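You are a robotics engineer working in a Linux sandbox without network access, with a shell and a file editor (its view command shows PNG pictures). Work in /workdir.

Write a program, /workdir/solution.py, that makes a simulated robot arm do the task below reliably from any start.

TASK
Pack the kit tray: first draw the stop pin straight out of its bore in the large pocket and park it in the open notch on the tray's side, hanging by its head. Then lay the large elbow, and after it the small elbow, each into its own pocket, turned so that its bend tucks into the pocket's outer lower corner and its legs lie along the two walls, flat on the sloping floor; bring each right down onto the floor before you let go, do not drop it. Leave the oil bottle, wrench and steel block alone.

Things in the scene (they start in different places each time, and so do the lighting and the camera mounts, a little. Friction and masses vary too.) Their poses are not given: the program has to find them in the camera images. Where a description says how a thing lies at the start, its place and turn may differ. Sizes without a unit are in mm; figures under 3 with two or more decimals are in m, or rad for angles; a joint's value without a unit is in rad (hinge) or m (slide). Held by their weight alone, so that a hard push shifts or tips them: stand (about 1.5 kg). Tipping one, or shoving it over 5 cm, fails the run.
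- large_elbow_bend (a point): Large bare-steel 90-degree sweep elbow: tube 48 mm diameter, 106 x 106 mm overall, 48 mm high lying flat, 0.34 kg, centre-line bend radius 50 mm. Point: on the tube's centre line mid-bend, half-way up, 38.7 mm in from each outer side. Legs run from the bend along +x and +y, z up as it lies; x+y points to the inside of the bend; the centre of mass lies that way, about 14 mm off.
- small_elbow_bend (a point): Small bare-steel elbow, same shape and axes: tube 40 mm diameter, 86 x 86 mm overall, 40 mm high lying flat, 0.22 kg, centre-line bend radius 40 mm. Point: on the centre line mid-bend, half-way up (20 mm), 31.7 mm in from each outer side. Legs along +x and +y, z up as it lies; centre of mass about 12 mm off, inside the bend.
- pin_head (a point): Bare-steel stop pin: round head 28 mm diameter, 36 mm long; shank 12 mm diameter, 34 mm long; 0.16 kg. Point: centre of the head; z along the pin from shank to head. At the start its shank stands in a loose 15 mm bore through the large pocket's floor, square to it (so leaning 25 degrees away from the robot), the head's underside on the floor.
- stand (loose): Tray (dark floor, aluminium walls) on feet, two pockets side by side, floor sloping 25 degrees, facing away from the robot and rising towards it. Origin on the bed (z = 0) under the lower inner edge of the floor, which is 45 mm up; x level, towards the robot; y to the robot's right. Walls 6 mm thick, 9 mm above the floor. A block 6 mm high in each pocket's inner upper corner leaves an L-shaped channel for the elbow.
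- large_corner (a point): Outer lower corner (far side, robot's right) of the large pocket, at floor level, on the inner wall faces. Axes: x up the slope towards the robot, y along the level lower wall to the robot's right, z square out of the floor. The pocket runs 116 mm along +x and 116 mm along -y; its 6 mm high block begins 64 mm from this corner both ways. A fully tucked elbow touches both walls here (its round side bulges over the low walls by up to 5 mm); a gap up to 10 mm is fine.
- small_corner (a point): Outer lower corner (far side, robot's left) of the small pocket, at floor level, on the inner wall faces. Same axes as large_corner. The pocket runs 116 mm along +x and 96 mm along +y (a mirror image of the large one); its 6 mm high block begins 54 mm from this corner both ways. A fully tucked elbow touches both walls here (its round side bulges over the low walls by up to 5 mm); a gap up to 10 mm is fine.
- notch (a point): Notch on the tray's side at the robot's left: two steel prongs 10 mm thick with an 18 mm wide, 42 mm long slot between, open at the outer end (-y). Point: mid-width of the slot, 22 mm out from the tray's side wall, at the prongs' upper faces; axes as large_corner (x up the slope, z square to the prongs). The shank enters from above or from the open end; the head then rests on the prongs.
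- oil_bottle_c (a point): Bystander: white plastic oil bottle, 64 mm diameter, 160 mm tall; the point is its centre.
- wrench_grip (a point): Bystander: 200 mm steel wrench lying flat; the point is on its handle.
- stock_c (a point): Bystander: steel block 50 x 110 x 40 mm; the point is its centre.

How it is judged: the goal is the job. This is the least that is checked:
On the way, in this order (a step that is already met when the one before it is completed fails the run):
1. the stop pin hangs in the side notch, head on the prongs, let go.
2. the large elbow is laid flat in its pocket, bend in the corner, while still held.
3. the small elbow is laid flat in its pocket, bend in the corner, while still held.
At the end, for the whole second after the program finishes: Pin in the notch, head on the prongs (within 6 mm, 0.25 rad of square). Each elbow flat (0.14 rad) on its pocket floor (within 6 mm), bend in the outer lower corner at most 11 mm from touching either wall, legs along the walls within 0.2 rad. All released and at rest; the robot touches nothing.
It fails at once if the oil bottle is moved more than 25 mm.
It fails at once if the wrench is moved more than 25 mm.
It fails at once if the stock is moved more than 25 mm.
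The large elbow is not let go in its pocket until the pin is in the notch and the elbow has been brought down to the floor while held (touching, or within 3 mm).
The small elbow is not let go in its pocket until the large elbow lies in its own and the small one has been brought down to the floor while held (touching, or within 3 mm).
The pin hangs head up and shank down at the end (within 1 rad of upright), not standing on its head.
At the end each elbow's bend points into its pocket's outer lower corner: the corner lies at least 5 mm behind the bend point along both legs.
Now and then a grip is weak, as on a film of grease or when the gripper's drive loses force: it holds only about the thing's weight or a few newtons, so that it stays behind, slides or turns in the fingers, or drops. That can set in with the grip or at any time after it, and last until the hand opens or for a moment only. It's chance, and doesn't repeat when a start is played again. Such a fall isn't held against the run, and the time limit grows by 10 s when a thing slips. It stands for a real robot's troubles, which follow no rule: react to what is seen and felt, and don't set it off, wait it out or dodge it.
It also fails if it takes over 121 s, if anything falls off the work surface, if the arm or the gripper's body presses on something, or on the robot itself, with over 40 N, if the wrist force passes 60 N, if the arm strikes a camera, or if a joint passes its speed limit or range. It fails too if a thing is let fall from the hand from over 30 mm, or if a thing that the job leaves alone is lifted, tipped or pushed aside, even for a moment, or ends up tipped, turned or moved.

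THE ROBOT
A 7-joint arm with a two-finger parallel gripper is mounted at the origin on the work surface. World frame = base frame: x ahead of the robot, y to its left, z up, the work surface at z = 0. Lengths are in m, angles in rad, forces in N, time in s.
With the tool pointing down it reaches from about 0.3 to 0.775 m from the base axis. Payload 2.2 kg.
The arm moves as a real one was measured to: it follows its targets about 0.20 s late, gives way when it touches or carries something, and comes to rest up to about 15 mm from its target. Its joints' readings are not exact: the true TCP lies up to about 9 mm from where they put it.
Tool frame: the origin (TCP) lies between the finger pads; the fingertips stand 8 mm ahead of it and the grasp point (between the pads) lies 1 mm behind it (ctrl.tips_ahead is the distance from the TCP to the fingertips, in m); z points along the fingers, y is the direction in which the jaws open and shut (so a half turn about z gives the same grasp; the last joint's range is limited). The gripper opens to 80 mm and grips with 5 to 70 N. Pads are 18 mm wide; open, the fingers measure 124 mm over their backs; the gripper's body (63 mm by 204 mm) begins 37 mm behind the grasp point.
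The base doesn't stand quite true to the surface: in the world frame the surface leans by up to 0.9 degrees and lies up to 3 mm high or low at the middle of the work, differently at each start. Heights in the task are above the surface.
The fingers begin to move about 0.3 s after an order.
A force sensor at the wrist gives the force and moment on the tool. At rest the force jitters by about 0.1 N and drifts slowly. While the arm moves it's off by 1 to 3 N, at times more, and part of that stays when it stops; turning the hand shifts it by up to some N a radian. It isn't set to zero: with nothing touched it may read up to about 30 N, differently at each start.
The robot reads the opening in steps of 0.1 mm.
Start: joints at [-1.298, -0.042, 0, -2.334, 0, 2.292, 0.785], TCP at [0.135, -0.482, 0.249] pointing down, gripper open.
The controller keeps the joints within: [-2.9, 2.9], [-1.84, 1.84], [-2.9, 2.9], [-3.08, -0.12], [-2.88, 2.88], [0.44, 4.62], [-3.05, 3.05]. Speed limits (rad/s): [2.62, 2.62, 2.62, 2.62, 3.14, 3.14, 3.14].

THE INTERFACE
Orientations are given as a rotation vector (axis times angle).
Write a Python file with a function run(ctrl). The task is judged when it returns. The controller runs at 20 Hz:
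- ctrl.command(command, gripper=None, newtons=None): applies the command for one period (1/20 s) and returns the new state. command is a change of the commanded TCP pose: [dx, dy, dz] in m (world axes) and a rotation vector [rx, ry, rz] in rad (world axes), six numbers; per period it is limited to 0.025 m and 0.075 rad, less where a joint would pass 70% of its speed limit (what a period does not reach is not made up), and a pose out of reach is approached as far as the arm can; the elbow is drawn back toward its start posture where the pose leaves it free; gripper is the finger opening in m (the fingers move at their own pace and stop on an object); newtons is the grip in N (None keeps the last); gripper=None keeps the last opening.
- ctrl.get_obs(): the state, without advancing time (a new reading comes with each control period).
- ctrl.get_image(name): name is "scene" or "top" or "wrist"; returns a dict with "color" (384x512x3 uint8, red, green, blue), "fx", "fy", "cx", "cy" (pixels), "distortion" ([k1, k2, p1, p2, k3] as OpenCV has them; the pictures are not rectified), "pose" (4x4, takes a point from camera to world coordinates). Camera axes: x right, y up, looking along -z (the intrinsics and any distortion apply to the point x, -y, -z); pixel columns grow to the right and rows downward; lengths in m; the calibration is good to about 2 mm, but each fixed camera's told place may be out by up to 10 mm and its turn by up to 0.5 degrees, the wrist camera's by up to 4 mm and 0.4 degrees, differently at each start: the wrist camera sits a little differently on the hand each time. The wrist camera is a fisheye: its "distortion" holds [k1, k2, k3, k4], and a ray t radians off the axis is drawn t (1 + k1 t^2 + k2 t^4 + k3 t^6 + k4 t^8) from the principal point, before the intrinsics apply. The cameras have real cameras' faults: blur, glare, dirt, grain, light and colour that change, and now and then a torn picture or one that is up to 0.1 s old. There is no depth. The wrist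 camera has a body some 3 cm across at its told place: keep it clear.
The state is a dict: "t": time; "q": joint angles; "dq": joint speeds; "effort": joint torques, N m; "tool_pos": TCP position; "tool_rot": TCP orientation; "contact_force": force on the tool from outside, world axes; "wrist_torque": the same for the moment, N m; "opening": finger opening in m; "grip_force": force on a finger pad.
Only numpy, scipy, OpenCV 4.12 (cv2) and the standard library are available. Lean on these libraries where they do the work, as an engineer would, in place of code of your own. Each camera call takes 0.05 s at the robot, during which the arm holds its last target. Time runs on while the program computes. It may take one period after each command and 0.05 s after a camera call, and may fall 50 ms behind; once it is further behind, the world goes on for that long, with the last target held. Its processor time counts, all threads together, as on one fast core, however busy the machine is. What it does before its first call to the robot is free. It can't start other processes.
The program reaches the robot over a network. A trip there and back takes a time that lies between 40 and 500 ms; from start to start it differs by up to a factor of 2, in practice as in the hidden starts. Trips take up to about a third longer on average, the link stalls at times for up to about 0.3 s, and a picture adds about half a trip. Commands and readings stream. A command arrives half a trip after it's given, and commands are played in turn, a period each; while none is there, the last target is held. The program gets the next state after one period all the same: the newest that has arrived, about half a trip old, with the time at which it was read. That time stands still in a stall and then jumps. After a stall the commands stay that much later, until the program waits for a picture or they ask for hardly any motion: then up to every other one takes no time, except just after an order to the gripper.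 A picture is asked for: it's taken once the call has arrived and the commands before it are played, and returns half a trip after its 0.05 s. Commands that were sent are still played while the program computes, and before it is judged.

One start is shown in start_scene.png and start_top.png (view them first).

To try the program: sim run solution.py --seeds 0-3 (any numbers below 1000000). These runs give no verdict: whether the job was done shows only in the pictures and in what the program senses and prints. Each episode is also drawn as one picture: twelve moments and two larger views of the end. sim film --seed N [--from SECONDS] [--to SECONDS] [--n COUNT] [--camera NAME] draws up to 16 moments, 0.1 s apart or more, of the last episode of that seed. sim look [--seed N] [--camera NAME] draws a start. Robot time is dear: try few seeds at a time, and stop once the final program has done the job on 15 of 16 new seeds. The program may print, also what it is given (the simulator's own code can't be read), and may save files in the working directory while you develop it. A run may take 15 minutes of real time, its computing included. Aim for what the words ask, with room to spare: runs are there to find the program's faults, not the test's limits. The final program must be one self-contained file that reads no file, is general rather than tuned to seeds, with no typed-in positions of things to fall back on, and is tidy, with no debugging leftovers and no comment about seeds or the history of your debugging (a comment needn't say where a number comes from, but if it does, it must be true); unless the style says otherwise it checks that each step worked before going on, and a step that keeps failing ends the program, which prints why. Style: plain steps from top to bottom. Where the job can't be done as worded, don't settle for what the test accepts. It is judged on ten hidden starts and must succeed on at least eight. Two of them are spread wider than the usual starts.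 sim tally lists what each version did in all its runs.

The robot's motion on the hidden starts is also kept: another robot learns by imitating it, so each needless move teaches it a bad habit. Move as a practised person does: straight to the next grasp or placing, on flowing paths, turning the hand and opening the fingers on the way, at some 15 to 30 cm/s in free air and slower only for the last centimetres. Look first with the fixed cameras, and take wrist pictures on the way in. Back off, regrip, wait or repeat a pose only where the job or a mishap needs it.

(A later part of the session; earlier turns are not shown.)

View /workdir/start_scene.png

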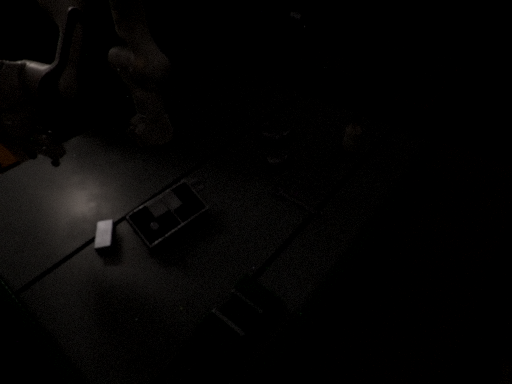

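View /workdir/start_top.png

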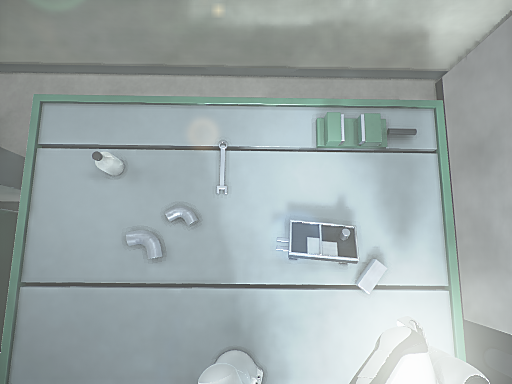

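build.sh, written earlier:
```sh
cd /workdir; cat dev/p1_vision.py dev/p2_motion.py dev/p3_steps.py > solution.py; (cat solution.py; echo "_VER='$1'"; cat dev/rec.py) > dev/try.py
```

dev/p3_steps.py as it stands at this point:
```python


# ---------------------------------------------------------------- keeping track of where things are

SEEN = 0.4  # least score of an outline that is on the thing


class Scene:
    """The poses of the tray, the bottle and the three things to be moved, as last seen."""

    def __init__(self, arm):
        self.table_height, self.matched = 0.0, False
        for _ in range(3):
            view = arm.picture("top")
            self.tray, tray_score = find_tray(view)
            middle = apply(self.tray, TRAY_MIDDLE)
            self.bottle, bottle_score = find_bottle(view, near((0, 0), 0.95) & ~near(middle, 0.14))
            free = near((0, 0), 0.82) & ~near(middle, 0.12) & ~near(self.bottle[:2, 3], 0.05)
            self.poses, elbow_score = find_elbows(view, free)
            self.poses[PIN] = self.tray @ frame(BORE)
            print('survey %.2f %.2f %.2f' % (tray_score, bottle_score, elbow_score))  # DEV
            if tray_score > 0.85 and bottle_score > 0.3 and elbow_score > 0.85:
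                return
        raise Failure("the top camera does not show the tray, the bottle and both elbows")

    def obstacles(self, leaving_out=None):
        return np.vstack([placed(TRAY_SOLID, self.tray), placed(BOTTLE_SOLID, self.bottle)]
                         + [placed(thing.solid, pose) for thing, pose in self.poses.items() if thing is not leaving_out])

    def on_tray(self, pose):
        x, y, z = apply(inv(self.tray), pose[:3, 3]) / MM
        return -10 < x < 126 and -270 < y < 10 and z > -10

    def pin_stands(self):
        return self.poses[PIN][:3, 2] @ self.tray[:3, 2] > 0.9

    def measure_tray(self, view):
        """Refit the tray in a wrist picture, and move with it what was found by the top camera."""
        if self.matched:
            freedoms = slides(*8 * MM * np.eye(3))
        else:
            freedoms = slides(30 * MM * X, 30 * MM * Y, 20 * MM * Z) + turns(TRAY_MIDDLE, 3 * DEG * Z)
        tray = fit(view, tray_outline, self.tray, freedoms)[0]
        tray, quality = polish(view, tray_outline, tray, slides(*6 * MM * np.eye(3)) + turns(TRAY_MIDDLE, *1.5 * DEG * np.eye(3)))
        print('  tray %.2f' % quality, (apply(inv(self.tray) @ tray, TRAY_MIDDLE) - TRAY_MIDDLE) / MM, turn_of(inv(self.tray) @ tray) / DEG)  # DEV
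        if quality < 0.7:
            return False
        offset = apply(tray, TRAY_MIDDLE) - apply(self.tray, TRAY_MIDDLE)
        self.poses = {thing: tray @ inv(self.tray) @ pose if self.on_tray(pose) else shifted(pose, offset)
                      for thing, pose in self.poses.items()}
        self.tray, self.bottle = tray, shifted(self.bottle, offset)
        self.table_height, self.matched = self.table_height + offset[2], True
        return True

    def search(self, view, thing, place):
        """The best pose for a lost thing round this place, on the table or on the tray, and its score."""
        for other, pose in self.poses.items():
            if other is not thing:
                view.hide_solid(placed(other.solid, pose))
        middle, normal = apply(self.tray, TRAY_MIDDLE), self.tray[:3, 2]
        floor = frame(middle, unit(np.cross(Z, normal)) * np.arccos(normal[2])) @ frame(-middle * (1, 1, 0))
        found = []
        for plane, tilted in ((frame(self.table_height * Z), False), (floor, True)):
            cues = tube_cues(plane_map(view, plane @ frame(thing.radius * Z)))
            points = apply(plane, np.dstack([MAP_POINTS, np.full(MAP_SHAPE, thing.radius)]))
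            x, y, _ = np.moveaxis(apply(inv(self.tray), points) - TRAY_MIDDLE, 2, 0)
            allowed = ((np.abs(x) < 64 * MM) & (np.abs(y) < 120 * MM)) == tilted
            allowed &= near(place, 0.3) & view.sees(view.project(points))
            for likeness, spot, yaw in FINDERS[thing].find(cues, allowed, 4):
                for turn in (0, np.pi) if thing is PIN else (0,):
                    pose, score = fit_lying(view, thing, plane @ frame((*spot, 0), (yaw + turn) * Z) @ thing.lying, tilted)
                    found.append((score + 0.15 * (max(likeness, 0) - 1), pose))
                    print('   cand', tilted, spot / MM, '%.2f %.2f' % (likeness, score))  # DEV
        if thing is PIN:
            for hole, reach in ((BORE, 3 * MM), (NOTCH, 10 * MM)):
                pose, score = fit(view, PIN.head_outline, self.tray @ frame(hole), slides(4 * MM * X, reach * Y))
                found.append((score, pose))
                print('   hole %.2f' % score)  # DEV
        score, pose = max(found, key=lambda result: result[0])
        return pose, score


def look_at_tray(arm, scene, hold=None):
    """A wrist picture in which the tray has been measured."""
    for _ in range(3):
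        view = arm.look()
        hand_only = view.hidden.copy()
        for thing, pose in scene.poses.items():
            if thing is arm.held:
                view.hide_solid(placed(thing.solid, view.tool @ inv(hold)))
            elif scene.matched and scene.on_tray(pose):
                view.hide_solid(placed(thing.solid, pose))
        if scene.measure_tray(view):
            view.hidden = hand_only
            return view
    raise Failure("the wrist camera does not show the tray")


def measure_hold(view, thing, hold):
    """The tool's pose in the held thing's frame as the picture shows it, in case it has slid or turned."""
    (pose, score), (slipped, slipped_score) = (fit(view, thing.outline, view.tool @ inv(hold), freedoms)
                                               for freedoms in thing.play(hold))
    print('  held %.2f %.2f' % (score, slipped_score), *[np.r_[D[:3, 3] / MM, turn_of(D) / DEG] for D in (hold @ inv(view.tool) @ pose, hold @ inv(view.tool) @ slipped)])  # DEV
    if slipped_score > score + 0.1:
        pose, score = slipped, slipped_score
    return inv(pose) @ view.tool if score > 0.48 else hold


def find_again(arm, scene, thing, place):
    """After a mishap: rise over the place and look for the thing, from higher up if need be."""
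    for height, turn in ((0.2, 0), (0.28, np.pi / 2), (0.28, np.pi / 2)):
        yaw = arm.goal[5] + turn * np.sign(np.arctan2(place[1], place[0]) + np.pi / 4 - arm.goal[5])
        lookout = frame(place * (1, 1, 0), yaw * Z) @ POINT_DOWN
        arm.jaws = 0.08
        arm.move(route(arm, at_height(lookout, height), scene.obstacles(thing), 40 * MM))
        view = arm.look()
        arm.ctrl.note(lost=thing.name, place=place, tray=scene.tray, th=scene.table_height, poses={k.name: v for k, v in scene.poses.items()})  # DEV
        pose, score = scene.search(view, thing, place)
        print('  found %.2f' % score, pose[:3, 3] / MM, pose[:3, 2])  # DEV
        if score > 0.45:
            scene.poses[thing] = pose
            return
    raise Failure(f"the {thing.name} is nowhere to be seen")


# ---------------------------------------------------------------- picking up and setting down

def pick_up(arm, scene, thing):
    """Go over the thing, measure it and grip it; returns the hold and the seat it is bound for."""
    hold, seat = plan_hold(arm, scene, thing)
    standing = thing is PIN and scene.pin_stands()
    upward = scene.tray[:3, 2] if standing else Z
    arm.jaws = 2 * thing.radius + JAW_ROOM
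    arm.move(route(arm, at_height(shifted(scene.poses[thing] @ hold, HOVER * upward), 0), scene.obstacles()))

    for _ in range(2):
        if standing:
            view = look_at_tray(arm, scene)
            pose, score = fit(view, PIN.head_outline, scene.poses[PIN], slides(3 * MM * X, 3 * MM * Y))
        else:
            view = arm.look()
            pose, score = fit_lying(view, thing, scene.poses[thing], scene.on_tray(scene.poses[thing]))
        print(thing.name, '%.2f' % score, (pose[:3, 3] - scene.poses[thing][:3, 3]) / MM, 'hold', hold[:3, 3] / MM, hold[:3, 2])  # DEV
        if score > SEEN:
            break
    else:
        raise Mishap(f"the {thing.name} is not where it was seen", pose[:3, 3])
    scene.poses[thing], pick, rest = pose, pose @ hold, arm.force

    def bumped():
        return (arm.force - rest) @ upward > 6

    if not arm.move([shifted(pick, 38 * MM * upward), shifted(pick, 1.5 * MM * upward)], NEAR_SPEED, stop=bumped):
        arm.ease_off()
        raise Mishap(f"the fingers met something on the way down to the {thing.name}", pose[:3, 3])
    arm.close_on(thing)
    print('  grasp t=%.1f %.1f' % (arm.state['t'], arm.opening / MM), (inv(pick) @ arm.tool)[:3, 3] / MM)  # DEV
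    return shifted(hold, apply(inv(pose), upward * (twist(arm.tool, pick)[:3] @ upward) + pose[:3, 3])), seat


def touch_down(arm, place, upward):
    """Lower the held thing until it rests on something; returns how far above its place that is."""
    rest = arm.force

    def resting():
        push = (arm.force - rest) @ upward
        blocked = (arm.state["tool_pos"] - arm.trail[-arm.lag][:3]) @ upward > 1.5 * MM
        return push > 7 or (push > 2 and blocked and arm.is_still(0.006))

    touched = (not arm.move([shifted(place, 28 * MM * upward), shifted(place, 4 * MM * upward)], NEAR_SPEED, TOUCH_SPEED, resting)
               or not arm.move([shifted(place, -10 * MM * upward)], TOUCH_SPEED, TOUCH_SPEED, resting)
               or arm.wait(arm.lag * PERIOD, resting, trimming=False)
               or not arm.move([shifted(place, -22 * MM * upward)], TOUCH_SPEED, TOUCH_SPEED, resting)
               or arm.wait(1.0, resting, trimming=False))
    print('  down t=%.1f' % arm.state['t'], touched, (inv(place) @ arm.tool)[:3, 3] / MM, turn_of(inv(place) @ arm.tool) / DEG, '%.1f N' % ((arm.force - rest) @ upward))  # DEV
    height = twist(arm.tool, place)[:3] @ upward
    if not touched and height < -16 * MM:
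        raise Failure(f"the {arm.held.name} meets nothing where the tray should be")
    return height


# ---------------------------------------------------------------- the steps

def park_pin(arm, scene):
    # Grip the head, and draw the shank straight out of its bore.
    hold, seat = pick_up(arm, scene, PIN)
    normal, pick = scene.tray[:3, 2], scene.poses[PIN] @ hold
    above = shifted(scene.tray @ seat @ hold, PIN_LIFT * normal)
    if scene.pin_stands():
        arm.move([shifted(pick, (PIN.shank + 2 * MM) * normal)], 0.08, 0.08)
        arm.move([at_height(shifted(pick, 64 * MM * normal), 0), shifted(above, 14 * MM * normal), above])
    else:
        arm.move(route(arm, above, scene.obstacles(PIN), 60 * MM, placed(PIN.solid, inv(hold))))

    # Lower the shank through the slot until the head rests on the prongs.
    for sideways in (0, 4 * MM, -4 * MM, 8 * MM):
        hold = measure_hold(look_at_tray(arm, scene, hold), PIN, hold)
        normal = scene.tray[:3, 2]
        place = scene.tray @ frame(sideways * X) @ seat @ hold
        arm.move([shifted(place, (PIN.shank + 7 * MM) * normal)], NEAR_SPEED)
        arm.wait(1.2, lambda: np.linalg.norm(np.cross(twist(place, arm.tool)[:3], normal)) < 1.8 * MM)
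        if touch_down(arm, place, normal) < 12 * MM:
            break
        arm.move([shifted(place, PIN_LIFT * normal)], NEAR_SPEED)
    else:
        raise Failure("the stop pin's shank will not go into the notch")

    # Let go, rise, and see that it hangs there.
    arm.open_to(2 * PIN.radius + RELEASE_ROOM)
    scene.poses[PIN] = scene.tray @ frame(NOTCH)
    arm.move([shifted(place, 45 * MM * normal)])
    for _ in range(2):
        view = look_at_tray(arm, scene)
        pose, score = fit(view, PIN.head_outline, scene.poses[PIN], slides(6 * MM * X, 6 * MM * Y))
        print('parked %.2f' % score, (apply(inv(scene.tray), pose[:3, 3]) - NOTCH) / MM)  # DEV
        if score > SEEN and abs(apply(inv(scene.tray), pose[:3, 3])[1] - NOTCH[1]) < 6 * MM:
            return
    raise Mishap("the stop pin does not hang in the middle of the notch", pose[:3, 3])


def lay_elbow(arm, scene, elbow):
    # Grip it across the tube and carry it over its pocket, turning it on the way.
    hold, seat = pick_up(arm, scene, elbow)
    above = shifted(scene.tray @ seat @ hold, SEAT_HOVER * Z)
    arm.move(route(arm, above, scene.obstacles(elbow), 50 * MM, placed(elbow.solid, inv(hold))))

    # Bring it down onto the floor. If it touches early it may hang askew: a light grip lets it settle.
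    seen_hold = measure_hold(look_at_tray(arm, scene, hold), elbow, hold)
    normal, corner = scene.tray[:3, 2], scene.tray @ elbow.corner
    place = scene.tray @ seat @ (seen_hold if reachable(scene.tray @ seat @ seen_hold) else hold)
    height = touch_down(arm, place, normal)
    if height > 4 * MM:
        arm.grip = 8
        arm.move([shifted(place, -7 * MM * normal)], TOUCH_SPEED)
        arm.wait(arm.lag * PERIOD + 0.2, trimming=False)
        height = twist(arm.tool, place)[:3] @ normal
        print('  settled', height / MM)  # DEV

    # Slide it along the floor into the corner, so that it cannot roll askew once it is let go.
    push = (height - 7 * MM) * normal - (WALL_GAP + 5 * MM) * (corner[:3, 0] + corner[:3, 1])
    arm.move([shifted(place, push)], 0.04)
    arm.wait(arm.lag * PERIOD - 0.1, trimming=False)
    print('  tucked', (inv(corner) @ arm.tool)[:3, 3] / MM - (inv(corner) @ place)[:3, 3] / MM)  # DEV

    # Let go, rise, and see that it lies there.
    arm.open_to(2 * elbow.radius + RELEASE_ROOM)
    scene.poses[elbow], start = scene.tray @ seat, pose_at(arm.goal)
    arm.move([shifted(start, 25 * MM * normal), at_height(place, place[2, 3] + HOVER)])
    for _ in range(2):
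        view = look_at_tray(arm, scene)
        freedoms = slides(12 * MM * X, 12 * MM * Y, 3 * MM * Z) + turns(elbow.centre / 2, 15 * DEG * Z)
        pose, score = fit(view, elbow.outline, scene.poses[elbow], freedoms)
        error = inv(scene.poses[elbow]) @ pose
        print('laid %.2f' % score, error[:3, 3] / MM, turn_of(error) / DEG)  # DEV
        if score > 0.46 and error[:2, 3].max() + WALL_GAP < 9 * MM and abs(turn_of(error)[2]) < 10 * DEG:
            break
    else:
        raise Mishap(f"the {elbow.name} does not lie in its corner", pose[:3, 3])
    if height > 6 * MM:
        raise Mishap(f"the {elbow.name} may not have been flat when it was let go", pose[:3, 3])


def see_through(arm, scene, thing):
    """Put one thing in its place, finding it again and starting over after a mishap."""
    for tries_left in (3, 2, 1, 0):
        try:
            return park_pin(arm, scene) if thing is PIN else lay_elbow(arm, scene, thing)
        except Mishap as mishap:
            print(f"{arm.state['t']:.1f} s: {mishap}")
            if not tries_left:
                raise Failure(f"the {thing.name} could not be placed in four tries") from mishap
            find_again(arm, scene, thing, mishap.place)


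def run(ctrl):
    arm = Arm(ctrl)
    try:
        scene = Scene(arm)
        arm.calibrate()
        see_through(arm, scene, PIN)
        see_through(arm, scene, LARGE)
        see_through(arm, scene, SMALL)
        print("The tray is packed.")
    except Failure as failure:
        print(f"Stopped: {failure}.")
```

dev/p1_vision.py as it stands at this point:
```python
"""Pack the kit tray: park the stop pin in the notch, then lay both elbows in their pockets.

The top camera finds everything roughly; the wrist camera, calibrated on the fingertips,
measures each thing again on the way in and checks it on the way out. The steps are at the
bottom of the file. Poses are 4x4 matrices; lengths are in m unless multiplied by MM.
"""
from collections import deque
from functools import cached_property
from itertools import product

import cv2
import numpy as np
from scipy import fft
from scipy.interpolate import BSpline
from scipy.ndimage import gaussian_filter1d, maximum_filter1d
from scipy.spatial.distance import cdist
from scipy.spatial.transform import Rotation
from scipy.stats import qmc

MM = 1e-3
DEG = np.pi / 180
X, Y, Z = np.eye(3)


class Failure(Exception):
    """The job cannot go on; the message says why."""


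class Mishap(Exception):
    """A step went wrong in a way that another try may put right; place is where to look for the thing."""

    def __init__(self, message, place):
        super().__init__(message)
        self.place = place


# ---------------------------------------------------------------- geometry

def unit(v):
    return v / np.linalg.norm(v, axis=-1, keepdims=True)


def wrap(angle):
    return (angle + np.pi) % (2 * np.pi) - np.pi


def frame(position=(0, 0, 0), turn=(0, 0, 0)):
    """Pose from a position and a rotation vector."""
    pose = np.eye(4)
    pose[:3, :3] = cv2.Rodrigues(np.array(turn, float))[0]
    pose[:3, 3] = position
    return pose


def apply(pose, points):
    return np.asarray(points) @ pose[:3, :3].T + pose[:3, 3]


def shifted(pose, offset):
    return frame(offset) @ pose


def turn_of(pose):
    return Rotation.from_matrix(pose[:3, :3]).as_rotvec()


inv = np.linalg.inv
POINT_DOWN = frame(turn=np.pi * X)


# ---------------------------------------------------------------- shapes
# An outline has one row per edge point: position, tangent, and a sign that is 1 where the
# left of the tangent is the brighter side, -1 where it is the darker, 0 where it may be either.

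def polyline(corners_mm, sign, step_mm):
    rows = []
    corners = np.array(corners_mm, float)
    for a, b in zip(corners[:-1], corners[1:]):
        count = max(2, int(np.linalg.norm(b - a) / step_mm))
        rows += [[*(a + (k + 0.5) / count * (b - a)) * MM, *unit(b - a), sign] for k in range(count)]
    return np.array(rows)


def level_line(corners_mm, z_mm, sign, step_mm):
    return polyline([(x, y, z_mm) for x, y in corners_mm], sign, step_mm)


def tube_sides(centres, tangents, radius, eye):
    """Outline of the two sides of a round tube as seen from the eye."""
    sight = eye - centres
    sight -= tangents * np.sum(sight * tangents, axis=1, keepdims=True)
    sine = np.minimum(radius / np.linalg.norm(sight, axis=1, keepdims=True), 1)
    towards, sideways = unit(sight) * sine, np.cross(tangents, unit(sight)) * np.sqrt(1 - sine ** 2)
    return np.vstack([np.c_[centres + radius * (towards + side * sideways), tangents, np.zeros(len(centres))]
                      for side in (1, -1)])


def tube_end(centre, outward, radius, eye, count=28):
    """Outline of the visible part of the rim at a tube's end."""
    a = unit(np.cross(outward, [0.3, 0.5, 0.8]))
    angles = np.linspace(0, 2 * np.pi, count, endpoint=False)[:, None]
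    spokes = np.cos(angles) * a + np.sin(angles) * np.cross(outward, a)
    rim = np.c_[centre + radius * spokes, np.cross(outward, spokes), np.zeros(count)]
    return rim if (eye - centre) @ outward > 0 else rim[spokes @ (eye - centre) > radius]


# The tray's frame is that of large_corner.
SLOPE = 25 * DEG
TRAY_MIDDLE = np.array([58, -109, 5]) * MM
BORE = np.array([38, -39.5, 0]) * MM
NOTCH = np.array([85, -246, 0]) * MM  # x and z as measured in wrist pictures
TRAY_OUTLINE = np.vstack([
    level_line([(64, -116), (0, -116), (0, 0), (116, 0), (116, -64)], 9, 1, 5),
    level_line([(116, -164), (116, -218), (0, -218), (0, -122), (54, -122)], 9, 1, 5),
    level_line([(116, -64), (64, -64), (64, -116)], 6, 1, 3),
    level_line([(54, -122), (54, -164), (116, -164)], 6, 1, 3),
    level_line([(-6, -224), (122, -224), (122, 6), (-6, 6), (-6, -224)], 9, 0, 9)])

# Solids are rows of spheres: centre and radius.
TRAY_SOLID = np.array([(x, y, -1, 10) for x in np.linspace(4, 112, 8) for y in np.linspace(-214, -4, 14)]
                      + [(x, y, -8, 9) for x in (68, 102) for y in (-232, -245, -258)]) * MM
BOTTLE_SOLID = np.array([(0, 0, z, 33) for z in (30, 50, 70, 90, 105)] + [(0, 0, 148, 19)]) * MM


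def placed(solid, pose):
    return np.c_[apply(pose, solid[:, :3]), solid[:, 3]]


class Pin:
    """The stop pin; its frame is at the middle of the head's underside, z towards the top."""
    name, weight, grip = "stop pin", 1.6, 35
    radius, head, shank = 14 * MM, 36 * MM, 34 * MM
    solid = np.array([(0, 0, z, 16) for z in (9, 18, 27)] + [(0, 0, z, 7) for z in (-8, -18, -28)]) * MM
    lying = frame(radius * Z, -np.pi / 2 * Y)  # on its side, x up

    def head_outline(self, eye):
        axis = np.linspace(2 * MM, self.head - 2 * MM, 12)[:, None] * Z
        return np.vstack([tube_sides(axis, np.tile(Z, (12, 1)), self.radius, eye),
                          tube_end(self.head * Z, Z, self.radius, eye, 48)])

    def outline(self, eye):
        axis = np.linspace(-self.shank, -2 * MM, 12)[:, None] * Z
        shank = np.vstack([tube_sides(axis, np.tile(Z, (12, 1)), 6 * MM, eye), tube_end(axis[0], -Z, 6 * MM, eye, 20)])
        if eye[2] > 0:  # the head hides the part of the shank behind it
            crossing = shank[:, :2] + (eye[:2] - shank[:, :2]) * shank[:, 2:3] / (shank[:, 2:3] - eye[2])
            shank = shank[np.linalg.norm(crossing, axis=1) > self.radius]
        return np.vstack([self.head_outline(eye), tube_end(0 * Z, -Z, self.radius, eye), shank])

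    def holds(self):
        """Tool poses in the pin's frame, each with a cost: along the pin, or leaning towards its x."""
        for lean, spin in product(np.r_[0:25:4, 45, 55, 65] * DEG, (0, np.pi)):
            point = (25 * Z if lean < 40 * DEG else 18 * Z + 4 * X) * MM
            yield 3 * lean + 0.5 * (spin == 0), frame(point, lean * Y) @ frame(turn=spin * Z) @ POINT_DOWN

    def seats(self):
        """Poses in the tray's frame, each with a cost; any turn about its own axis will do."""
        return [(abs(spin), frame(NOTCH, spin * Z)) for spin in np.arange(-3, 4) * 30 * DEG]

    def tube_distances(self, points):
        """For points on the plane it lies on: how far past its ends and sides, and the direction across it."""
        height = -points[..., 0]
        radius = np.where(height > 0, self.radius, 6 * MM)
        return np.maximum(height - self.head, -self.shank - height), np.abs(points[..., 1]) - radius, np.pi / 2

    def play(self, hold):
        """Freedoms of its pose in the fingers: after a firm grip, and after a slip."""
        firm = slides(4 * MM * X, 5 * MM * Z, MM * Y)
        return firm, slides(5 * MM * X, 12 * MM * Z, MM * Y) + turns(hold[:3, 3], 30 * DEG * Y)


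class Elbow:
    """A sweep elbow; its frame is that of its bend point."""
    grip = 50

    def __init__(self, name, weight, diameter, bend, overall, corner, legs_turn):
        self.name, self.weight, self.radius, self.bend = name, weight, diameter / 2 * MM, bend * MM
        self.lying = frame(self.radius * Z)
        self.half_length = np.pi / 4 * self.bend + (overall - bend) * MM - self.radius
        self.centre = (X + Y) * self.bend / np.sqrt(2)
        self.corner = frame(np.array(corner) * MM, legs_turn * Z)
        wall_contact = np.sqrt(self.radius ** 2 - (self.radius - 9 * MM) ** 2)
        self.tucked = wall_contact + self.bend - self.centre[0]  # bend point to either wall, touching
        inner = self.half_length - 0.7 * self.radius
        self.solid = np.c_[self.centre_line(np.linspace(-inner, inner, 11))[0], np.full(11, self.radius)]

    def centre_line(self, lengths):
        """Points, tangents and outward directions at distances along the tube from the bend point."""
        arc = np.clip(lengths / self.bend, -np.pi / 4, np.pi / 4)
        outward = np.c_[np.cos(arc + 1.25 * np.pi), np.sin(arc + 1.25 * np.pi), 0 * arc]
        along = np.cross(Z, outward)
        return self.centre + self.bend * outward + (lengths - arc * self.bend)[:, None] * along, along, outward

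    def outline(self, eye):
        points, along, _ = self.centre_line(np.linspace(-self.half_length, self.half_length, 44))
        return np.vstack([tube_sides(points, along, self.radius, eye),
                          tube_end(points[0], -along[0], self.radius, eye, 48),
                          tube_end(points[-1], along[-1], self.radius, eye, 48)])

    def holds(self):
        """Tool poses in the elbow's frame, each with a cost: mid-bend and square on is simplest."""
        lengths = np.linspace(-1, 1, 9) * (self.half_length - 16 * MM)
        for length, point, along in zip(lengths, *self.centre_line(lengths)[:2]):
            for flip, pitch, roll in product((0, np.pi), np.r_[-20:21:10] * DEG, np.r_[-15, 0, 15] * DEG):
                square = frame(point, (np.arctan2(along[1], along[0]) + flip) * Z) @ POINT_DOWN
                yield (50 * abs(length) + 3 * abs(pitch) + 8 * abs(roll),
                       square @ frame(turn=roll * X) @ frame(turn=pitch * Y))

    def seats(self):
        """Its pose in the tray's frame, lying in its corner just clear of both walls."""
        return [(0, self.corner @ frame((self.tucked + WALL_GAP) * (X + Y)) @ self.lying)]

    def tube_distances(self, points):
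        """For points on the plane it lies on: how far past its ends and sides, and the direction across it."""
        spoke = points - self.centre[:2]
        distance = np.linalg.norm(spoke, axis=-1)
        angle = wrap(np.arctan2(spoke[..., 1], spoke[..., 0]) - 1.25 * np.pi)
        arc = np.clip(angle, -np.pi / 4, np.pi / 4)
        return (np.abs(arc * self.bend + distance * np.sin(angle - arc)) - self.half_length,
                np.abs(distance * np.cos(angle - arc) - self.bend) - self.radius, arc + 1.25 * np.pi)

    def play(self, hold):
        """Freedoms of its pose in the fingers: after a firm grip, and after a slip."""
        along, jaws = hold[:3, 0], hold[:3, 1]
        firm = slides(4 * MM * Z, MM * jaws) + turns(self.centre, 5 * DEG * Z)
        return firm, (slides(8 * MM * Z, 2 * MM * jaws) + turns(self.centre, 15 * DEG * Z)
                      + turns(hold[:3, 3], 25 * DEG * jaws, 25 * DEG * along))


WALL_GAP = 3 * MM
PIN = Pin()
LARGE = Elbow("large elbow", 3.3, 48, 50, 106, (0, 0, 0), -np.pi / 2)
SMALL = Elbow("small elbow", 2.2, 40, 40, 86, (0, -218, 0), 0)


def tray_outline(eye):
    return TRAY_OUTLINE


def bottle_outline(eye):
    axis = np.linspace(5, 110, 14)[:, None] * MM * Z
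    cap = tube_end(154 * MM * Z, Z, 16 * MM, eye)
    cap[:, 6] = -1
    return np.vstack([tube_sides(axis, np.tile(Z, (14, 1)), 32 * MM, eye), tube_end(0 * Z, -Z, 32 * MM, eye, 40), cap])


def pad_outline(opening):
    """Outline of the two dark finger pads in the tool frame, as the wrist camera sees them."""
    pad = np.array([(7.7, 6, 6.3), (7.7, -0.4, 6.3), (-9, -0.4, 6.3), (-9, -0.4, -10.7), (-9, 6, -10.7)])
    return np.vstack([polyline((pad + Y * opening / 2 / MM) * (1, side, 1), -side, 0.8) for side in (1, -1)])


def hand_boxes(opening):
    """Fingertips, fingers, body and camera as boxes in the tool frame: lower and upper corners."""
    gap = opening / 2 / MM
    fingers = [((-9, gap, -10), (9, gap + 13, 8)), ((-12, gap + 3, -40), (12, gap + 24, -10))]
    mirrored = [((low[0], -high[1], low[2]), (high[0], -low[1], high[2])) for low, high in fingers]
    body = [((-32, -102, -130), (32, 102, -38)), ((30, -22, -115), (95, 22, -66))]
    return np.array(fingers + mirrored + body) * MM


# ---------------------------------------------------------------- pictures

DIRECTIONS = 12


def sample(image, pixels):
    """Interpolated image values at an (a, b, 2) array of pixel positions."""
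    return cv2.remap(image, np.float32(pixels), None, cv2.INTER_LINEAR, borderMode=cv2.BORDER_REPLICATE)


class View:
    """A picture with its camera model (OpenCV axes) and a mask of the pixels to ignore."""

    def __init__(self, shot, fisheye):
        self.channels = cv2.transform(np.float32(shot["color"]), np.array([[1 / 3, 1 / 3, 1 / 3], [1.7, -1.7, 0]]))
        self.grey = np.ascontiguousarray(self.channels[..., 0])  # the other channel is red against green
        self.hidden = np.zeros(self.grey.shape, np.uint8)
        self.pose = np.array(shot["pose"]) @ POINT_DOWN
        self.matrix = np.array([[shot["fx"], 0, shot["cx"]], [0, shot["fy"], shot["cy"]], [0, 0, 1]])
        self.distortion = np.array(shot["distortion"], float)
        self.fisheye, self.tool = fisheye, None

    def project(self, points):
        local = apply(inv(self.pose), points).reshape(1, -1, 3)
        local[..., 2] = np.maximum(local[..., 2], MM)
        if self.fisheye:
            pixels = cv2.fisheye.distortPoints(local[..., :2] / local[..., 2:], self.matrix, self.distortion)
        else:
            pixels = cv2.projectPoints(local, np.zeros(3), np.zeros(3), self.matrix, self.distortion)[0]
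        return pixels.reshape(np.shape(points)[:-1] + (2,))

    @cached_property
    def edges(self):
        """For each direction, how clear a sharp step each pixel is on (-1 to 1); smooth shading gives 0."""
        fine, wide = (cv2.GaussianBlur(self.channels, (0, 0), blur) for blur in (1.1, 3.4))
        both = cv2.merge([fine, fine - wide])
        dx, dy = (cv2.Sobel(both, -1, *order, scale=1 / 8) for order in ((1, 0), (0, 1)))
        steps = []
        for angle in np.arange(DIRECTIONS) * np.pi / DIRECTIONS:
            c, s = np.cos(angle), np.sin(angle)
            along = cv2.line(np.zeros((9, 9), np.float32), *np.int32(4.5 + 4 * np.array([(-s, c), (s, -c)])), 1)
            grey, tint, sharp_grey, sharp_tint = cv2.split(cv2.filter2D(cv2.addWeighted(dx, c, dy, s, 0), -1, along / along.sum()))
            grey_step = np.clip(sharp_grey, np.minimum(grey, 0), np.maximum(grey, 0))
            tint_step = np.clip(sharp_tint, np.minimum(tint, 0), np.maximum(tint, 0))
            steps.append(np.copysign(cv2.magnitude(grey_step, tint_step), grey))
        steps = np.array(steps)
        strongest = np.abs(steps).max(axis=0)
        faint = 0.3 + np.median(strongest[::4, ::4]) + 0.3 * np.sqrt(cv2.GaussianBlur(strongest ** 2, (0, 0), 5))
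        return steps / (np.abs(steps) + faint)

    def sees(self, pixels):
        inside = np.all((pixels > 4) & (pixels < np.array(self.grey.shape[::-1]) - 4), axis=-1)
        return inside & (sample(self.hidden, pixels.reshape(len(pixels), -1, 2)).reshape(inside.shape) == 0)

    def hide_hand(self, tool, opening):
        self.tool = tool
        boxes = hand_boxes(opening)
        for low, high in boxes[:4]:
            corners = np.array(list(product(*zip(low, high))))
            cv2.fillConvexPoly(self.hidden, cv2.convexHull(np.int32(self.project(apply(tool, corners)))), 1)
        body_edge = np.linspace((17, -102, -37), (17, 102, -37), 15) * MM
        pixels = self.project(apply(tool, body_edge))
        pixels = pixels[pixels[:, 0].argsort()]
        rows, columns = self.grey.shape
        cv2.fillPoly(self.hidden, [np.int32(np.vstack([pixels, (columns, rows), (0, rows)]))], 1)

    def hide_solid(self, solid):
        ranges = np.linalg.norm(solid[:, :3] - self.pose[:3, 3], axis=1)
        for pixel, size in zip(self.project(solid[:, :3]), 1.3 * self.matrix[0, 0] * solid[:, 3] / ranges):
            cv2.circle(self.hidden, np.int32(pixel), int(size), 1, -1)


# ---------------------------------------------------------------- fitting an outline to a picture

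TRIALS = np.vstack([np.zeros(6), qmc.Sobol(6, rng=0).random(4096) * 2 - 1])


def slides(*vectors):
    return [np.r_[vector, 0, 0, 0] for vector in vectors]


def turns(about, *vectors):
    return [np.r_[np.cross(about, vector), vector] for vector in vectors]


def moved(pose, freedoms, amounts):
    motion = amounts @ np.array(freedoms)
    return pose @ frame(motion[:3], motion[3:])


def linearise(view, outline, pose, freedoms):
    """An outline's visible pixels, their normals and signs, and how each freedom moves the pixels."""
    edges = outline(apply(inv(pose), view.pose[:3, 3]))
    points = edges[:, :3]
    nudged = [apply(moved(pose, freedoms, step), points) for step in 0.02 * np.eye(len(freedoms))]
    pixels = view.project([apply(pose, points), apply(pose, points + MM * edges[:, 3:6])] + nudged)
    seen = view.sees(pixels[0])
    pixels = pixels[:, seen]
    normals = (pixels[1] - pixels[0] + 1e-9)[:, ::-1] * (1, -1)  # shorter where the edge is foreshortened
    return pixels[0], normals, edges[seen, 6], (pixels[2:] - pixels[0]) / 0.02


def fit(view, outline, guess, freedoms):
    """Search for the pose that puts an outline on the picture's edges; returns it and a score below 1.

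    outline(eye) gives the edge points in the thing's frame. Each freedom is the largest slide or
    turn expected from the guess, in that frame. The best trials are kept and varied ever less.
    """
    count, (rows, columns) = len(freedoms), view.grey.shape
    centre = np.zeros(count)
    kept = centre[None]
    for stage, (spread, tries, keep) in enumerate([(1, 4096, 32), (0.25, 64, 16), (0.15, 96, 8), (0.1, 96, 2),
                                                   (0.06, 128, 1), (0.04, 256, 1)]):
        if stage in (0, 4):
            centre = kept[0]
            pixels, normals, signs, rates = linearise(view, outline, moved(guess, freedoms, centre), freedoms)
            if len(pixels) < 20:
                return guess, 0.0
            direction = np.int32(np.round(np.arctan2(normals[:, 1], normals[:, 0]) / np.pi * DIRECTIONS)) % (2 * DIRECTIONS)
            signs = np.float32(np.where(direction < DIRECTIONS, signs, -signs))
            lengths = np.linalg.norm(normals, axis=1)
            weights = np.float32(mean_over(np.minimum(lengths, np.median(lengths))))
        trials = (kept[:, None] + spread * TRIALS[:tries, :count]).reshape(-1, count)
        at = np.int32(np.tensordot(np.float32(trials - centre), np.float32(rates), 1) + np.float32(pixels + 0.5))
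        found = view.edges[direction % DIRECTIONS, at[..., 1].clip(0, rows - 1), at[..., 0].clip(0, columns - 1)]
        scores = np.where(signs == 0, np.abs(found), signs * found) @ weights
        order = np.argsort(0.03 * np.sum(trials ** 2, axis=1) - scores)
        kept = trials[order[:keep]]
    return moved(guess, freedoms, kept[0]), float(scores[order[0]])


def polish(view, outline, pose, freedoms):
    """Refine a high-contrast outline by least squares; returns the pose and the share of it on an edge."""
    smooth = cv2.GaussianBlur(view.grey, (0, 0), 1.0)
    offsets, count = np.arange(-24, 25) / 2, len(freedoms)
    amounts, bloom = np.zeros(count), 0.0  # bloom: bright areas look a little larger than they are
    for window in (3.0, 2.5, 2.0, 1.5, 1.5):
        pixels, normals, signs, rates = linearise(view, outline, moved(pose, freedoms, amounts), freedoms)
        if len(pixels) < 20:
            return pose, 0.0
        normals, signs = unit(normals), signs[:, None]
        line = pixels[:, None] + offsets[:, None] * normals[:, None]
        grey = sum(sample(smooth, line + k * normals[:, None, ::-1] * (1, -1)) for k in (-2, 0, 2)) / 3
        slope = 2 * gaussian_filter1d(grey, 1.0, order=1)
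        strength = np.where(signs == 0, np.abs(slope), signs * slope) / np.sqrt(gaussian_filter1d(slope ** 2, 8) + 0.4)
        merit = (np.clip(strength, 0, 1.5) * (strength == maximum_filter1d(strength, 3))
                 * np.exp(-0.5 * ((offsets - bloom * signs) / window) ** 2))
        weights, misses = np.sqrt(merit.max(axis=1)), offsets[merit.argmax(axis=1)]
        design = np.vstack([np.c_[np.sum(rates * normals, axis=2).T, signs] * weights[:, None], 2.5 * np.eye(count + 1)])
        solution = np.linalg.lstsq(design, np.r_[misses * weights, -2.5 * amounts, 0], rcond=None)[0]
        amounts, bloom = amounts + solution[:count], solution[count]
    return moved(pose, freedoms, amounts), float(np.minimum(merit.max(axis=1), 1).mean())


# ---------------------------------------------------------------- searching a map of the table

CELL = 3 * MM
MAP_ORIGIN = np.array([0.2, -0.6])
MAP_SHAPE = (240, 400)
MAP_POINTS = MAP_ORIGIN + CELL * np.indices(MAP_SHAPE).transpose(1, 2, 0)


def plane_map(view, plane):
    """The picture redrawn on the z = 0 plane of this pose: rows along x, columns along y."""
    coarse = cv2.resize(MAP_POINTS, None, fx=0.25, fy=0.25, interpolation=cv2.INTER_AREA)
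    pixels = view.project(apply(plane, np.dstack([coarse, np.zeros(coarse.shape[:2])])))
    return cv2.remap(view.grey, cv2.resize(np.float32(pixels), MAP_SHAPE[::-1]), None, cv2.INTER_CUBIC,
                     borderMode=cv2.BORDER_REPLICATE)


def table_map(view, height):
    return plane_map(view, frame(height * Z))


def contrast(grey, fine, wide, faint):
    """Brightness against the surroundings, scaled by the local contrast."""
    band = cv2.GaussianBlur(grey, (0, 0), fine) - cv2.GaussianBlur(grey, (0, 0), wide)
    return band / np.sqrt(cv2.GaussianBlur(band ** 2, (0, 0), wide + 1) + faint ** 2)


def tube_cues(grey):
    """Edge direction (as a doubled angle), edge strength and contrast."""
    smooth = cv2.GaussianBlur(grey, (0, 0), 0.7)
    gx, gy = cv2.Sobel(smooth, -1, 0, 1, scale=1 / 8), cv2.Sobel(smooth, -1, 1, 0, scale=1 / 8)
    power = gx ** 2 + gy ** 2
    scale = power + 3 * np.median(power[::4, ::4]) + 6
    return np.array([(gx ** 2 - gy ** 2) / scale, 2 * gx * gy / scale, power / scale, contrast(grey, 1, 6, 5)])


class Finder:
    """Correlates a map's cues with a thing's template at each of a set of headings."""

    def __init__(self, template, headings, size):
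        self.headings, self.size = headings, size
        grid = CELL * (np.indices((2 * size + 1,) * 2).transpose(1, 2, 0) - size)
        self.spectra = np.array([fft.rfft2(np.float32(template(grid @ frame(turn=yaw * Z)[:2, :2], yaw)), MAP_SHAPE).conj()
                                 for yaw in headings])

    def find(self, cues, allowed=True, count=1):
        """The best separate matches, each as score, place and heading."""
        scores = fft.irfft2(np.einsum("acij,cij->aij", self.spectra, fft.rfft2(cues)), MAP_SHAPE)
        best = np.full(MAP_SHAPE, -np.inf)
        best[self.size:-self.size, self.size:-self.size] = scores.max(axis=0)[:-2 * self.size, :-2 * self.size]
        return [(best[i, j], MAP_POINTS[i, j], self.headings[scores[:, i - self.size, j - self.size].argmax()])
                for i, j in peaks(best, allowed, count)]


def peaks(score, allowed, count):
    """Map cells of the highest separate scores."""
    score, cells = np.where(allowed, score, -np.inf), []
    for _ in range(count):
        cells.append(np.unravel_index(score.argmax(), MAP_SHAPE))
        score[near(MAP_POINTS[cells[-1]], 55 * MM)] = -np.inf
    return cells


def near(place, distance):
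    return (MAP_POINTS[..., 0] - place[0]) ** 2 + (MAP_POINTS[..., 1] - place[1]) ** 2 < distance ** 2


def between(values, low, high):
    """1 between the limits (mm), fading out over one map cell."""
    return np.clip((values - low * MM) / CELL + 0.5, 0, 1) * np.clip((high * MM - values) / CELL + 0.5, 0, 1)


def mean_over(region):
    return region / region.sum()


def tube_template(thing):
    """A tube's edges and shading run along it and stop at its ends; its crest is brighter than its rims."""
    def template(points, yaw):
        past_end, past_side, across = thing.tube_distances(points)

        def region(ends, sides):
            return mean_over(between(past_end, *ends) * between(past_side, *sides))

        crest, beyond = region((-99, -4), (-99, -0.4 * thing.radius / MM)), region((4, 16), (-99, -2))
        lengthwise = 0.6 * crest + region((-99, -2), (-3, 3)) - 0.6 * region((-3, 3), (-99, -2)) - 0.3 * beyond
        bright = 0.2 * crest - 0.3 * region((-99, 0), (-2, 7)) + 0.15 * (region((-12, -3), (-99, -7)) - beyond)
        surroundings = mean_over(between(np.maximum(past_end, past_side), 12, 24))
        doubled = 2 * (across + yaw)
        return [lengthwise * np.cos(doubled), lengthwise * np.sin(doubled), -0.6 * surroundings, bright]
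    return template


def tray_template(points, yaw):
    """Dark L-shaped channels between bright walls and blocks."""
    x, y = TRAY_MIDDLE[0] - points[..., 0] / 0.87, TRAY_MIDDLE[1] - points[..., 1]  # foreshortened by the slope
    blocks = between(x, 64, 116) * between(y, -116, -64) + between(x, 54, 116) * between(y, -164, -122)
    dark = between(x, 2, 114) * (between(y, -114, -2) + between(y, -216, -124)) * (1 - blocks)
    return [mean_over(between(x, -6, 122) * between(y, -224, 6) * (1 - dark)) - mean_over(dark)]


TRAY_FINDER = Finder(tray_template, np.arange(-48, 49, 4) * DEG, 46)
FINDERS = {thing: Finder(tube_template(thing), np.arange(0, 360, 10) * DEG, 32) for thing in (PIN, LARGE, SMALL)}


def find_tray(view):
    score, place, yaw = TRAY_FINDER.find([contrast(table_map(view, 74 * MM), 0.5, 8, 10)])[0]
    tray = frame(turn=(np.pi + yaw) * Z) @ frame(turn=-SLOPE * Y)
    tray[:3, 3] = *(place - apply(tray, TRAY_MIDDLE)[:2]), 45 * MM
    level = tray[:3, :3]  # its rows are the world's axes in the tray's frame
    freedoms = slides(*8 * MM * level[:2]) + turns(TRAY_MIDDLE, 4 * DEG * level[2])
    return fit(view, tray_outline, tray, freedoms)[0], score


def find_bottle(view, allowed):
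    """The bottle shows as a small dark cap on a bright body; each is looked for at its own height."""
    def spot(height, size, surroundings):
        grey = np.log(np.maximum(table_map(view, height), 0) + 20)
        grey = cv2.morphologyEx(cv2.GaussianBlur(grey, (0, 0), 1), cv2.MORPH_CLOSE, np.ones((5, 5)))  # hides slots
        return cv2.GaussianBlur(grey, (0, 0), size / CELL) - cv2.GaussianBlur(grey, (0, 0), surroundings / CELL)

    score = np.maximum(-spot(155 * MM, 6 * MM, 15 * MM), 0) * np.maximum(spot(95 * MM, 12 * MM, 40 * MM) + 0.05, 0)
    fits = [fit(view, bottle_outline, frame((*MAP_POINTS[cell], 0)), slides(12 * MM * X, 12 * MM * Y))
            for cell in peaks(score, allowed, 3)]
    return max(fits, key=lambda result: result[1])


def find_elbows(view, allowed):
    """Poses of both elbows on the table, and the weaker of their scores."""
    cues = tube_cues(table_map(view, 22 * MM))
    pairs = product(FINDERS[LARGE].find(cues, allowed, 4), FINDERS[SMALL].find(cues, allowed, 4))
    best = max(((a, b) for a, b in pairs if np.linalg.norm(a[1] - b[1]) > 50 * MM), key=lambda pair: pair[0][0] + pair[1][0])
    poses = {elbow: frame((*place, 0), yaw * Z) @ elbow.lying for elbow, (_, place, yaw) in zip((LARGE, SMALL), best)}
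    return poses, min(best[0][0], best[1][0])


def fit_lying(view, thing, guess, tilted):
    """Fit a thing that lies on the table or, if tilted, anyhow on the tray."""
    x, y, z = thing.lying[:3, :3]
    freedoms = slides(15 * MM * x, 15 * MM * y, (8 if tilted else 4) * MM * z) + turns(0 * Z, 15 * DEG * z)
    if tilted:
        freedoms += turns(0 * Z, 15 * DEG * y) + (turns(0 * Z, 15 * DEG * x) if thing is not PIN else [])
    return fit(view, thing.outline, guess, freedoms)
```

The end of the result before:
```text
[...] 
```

```bash
cd /workdir; python3 - <<'E'
s=open('dev/p3_steps.py').read()
s=s.replace("        self.table_height, self.matched = 0.0, False\n","")
s=s.replace("            self.poses[PIN] = self.tray @ frame(BORE)\n","            self.poses[PIN], self.surveyed_middle, self.matched = self.tray @ frame(BORE), middle, False\n")
s=s.replace("bottle_score > 0.3 ","bottle_score > 0.35 ")
s=s.replace('''"""Refit the tray in a wrist picture, and move with it what was found by the top camera."""''','''"""Refit the tray, and with it what lies on it, in a wrist picture."""''')
a=s.index("        offset = apply(tray, TRAY_MIDDLE) - apply(self.tray");b=s.index("    def search(")
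s=s[:a]+'''        self.poses = {thing: tray @ inv(self.tray) @ pose if self.on_tray(pose) else pose for thing, pose in self.poses.items()}
        self.tray, self.matched = tray, True
        return True

    @property
    def survey_error(self):
        """How far the arm finds the tray from where the top camera put it."""
        return apply(self.tray, TRAY_MIDDLE) - self.surveyed_middle

    def correct_survey(self):
        self.bottle = shifted(self.bottle, self.survey_error)
        for elbow in (LARGE, SMALL):
            self.poses[elbow] = shifted(self.poses[elbow], self.survey_error)

'''+s[b:]
s=s.replace("frame(self.table_height * Z)","frame(self.survey_error[2] * Z)").replace("th=scene.table_height","sm=scene.surveyed_middle")
s=s.replace("        see_through(arm, scene, PIN)\n","        see_through(arm, scene, PIN)\n        scene.correct_survey()\n")
s=s.replace("    return shifted(hold, apply(inv(pose), upward * (twist(arm.tool, pick)[:3] @ upward) + pose[:3, 3])), seat","    return inv(pose) @ shifted(pick, upward * (twist(arm.tool, pick)[:3] @ upward)), seat")
open('dev/p3_steps.py','w').write(s)
s=open('dev/p1_vision.py').read()
s=s.replace("(8 if tilted else 4) * MM * z) + turns(0 * Z, 15 * DEG * z)","(9 if tilted else 6) * MM * z) + turns(0 * Z, 15 * DEG * z)")
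open('dev/p1_vision.py','w').write(s)
E
sh dev/build.sh c; time sim run dev/try.py --seeds 10,26,0,8
```

```text
seed 10: ran (42.78 s, 2.76 s of it while the program computed)
  peaks (forces smoothed over 0.04 s; joint_speed as a share of its limit): {'wrist_N': 9.0, 'joint_speed': 0.37}
  printed:
    survey 1.58 0.57 1.56
      tray 0.94 [-7.6  9.   7.3] [ 0.8  0.  -1.1]
    stop pin 0.71 [ 0.1 -0.3 -0.1] hold [ 0.  0. 25.] [ 0.  0. -1.]
      grasp t=6.1 27.3 [ 0.7 -0.4  0.6]
      tray 0.88 [ 1.5 -1.6  3.8] [-0.2  0.4  0.6]
      held 0.57 0.59 [ 2.5  0.  -0.7  0.   0.  -0. ] [ 2.5 -0.2 -1.6 -0.   0.7  0. ]
      down t=10.8 True [0.5 0.7 1.7] [-0.3  0.5  0.2] 4.8 N
      tray 0.89 [ 0.2 -0.1  0.1] [-0.1  0.1 -0. ]
    parked 0.61 [-1.7  1.9  0. ]
    large elbow 0.69 [-5.2  1.4  0.1] hold [-0.  0.  0.] [-0. -0. -1.]
      grasp t=17.7 48.2 [-0.8  0.2  0.3]
      tray 0.97 [-0.8  2.2 -3.8] [ 0.2 -0.3 -0.3]
      held 0.65 0.67 [-0.8 -0.   1.  -0.  -0.  -0.6] [-1.5  0.2  3.4 -0.2  2.  -1.4]
      down t=23.4 True [ 2.3  1.6 -0.6] [-0.2  0.2 -0.2] 5.2 N
      tucked [-1.4 -5.1  0.9]
      tray 0.93 [-0.  -0.1 -0.3] [ 0.1 -0.1  0.2]
    laid 0.66 [ 0.9 -5.6  0.3] [ 0.  -0.   3.3]
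    small elbow 0.66 [-2.9  5.5  1.2] hold [-0.  0.  0.] [ 0.  0. -1.]
      grasp t=32.4 40.5 [-0.6  0.6  1.3]
      tray 0.91 [ 1.2 -1.8  2.9] [-0.6 -0.8 -0.3]
      held 0.67 0.71 [-0.5 -0.5  1.  -0.   0.  -0. ] [-0.4 -0.5  2.3 -2.5  1.9  0. ]
      down t=38.1 True [ 2.1 -0.8  1.2] [ 0.4 -0.  -0.1] 4.8 N
      tucked [-3.2 -3.9 -1.3]
      tray 0.89 [-1.   1.   0.1] [0.7 0.8 0.2]
    laid 0.57 [-2.7 -2.7 -0.6] [-0.   0.  -1.2]
    The tray is packed.
    key 49280
seed 26: ran (41.38 s, 2.17 s of it while the program computed)
  peaks (forces smoothed over 0.04 s; joint_speed as a share of its limit): {'wrist_N': 6.0, 'joint_speed': 0.34}
  printed:
    survey 1.52 0.66 1.49
      tray 0.92 [-17.9  12.    8.8] [ 1.6  0.2 -1. ]
    stop pin 0.61 [ 0.2 -0.4 -0.1] hold [ 0.  0. 25.] [ 0.  0. -1.]
      grasp t=7.1 27.3 [ 2.5 -0.3  1.7]
      tray 0.96 [ 2.6 -1.8  4.3] [-0.4  0.3  0.3]
      held 0.55 0.56 [ 3.4  0.1 -0.1  0.  -0.  -0. ] [ 3.9  0.1 -0.4  0.   0.4  0. ]
      down t=11.7 True [0.4 1.3 1.8] [-0.3  0.5  0.1] 4.3 N
      tray 0.97 [ 0.2 -0.  -0. ] [-0.1  0.2  0. ]
    parked 0.56 [-3.7  1.6  0. ]
    large elbow 0.54 [-1.4 -2.5 -4.6] hold [ 37.5 -14.6   0. ] [-0.2 -0.  -1. ]
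      grasp t=17.9 48.1 [-0.2  0.2  0.2]
      tray 0.99 [-2.3  1.1 -3.1] [ 0.9 -0.1 -0. ]
      held 0.53 0.56 [-0.7  0.4  1.  -0.   0.  -1.1] [-0.5  0.1 -0.6 -0.9 -2.1 -0.5]
      down t=22.7 True [-0.3  2.5 -0.2] [-0.  -0.3  0. ] 4.8 N
      tucked [-3.  -4.4  0.8]
      tray 0.99 [-0.1  0.4 -0. ] [-0.2  0.   0.1]
    laid 0.54 [-1.6 -5.1 -0.2] [0. 0. 2.]
    small elbow 0.55 [-0.7  6.  -4.8] hold [-0.  0.  0.] [-0. -0. -1.]
      grasp t=31.4 40.5 [-0.6  0.2  0.6]
      tray 0.89 [ 2.5 -0.8  1.4] [-0.4 -0.5 -0.5]
      held 0.66 0.68 [ 0.6 -1.5 -1.3 -0.   0.   2.1] [ 0.5 -1.9 -1.2  1.   0.2  2.4]
      down t=36.7 True [-1.3  2.9  1.4] [-0.2 -0.2 -0. ] 4.5 N
      tucked [-3.7 -3.8 -1.2]
      tray 0.91 [-0.4  0.6  0.7] [-0.7 -0.2  0. ]
    laid 0.62 [-3.4 -2.2  0.1] [ 0.   0.  -0.8]
    The tray is packed.
    key 21401
seed 0: ran (43.46 s, 2.98 s of it while the program computed)
  peaks (forces smoothed over 0.04 s; joint_speed as a share of its limit): {'wrist_N': 4.93, 'joint_speed': 0.36}
  printed:
    survey 1.59 0.64 1.21
      tray 0.89 [-2.4  9.2  4.8] [ 0.3  0.7 -0.8]
    stop pin 0.69 [ 0.3 -0.2 -0.1] hold [ 0.  0. 25.] [ 0.  0. -1.]
      grasp t=6.7 27.3 [0.9 0.2 0.3]
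      tray 0.88 [ 2.2 -1.4  2.9] [0.2 0.4 0.7]
      held 0.57 0.58 [ 2.4 -0.3 -0.7 -0.   0.   0. ] [ 2.9 -0.3 -1.  -0.  -0.7  0. ]
      down t=11.9 True [0.3 0.4 0.7] [-0.3  0.6  0.1] 5.5 N
      tray 0.88 [ 0.2  0.  -0.1] [ 0.   0.1 -0.1]
    parked 0.57 [-3.2  1.   0. ]
    large elbow 0.53 [-8.9 -3.2  3.5] hold [-0.  0.  0.] [-0. -0. -1.]
      grasp t=18.9 48.2 [-0.6  1.3  0.7]
      tray 0.96 [-1.3  1.8 -2.7] [-0.1 -0.6 -0.5]
      held 0.61 0.61 [-1.1  0.4  3.8  0.  -0.  -1.2] [-1.3  0.3  5.7  5.3  0.1 -1.3]
      down t=24.8 True [ 3.6  0.7 -2.4] [-0.4  0.4  0.2] 6.8 N
      tucked [-1.8 -5.   2.4]
      tray 0.93 [-0.   0.  -0.5] [ 0.1 -0.1  0.2]
    laid 0.69 [-0.6 -5.  -0.3] [0.  0.  2.8]
    small elbow 0.56 [-5.   1.3  0.8] hold [-0.  0.  0.] [-0. -0. -1.]
      grasp t=33.5 40.8 [-0.3 -1.   0.6]
      tray 0.91 [ 2.5 -1.8  2.7] [ 0.2 -0.8 -0. ]
      held 0.60 0.59 [ 1.1 -2.6 -1.9  0.  -0.   3.8] [ 0.8 -2.8 -0.1  1.4  1.3  3.7]
      down t=38.7 True [-1.   2.3  3.4] [-0.4 -0.2 -0.1] 4.7 N
      tucked [-5.2 -3.2 -3.3]
      tray 0.91 [-0.5  0.6  1.2] [-0.7  0.3 -0.1]
    laid 0.63 [-3.7 -1.5 -0.2] [-0.   0.  -1.4]
    The tray is packed.
    key 48823
seed 8: ran (41.86 s, 2.47 s of it while the program computed)
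  peaks (forces smoothed over 0.04 s; joint_speed as a share of its limit): {'wrist_N': 8.74, 'joint_speed': 0.36}
  printed:
    survey 1.45 0.65 1.52
      tray 0.90 [-6.7  2.9  4.6] [ 1.3  0.4 -1.5]
    stop pin 0.69 [ 0.3 -0.4 -0.1] hold [ 0.  0. 25.] [ 0.  0. -1.]
      grasp t=6.9 27.3 [ 1.3 -1.1  2.2]
      tray 0.92 [ 2.3 -1.8  5.2] [-0.2  0.2  0.6]
      held 0.55 0.59 [ 3.2  0.6 -0.8  0.  -0.   0. ] [ 4.2  0.3 -2.4  0.   2.   0. ]
      down t=11.9 True [0.7 0.6 2. ] [-0.3  0.3  0.2] 6.0 N
      tray 0.93 [ 0.2 -0.1  0.2] [-0.1  0.2 -0. ]
    parked 0.54 [-3.   1.6  0. ]
    large elbow 0.67 [-3.4  0.7 -2.6] hold [-0.  0.  0.] [-0. -0. -1.]
      grasp t=18.1 48.5 [ 0.3 -1.   0.9]
      tray 0.97 [-2.   2.1 -4.8] [ 0.2 -0.  -0.2]
      held 0.65 0.67 [-0.4 -0.1  2.  -0.   0.  -0.2] [-0.3 -0.1 -0.   7.1 -5.2 -0.2]
      down t=23.4 True [ 3.   1.9 -1.4] [-0.1  0.1 -0.2] 7.6 N
      tucked [-0.2 -4.2  1.7]
      tray 0.97 [-0.2  0.5 -0.2] [ 0.4 -0.3  0.1]
    laid 0.70 [-2.  -3.9 -0.1] [0.  0.  1.1]
    small elbow 0.60 [-4.6  1.1 -3.7] hold [-0.  0.  0.] [ 0.  0. -1.]
      grasp t=32.1 40.5 [-0.9  1.   1.3]
      tray 0.89 [ 2.1 -2.2  3.2] [-1.1 -0.8 -0.3]
      held 0.73 0.74 [-0.4 -0.5  1.2  0.   0.   0.1] [-0.8 -0.5  2.5 -0.3 -3.2 -0.2]
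      down t=36.9 True [ 1.7 -1.7  1.1] [0.2 0.  0.1] 6.5 N
      tucked [-3.3 -4.  -0.9]
      tray 0.90 [-0.6  1.2 -0. ] [0.6 0.9 0.2]
    laid 0.65 [-3.  -2.3 -0.8] [ 0.  -0.  -1.6]
    The tray is packed.
    key 64198
seed 0 drawn, picture: /workdir/pics/film_17_0.png
seed 8 drawn, picture: /workdir/pics/film_17_8.png
seed 10 drawn, picture: /workdir/pics/film_17_10.png
seed 26 drawn, picture: /workdir/pics/film_17_26.png
4 run

real	1m48.998s
user	0m0.040s
sys	0m0.004s
```

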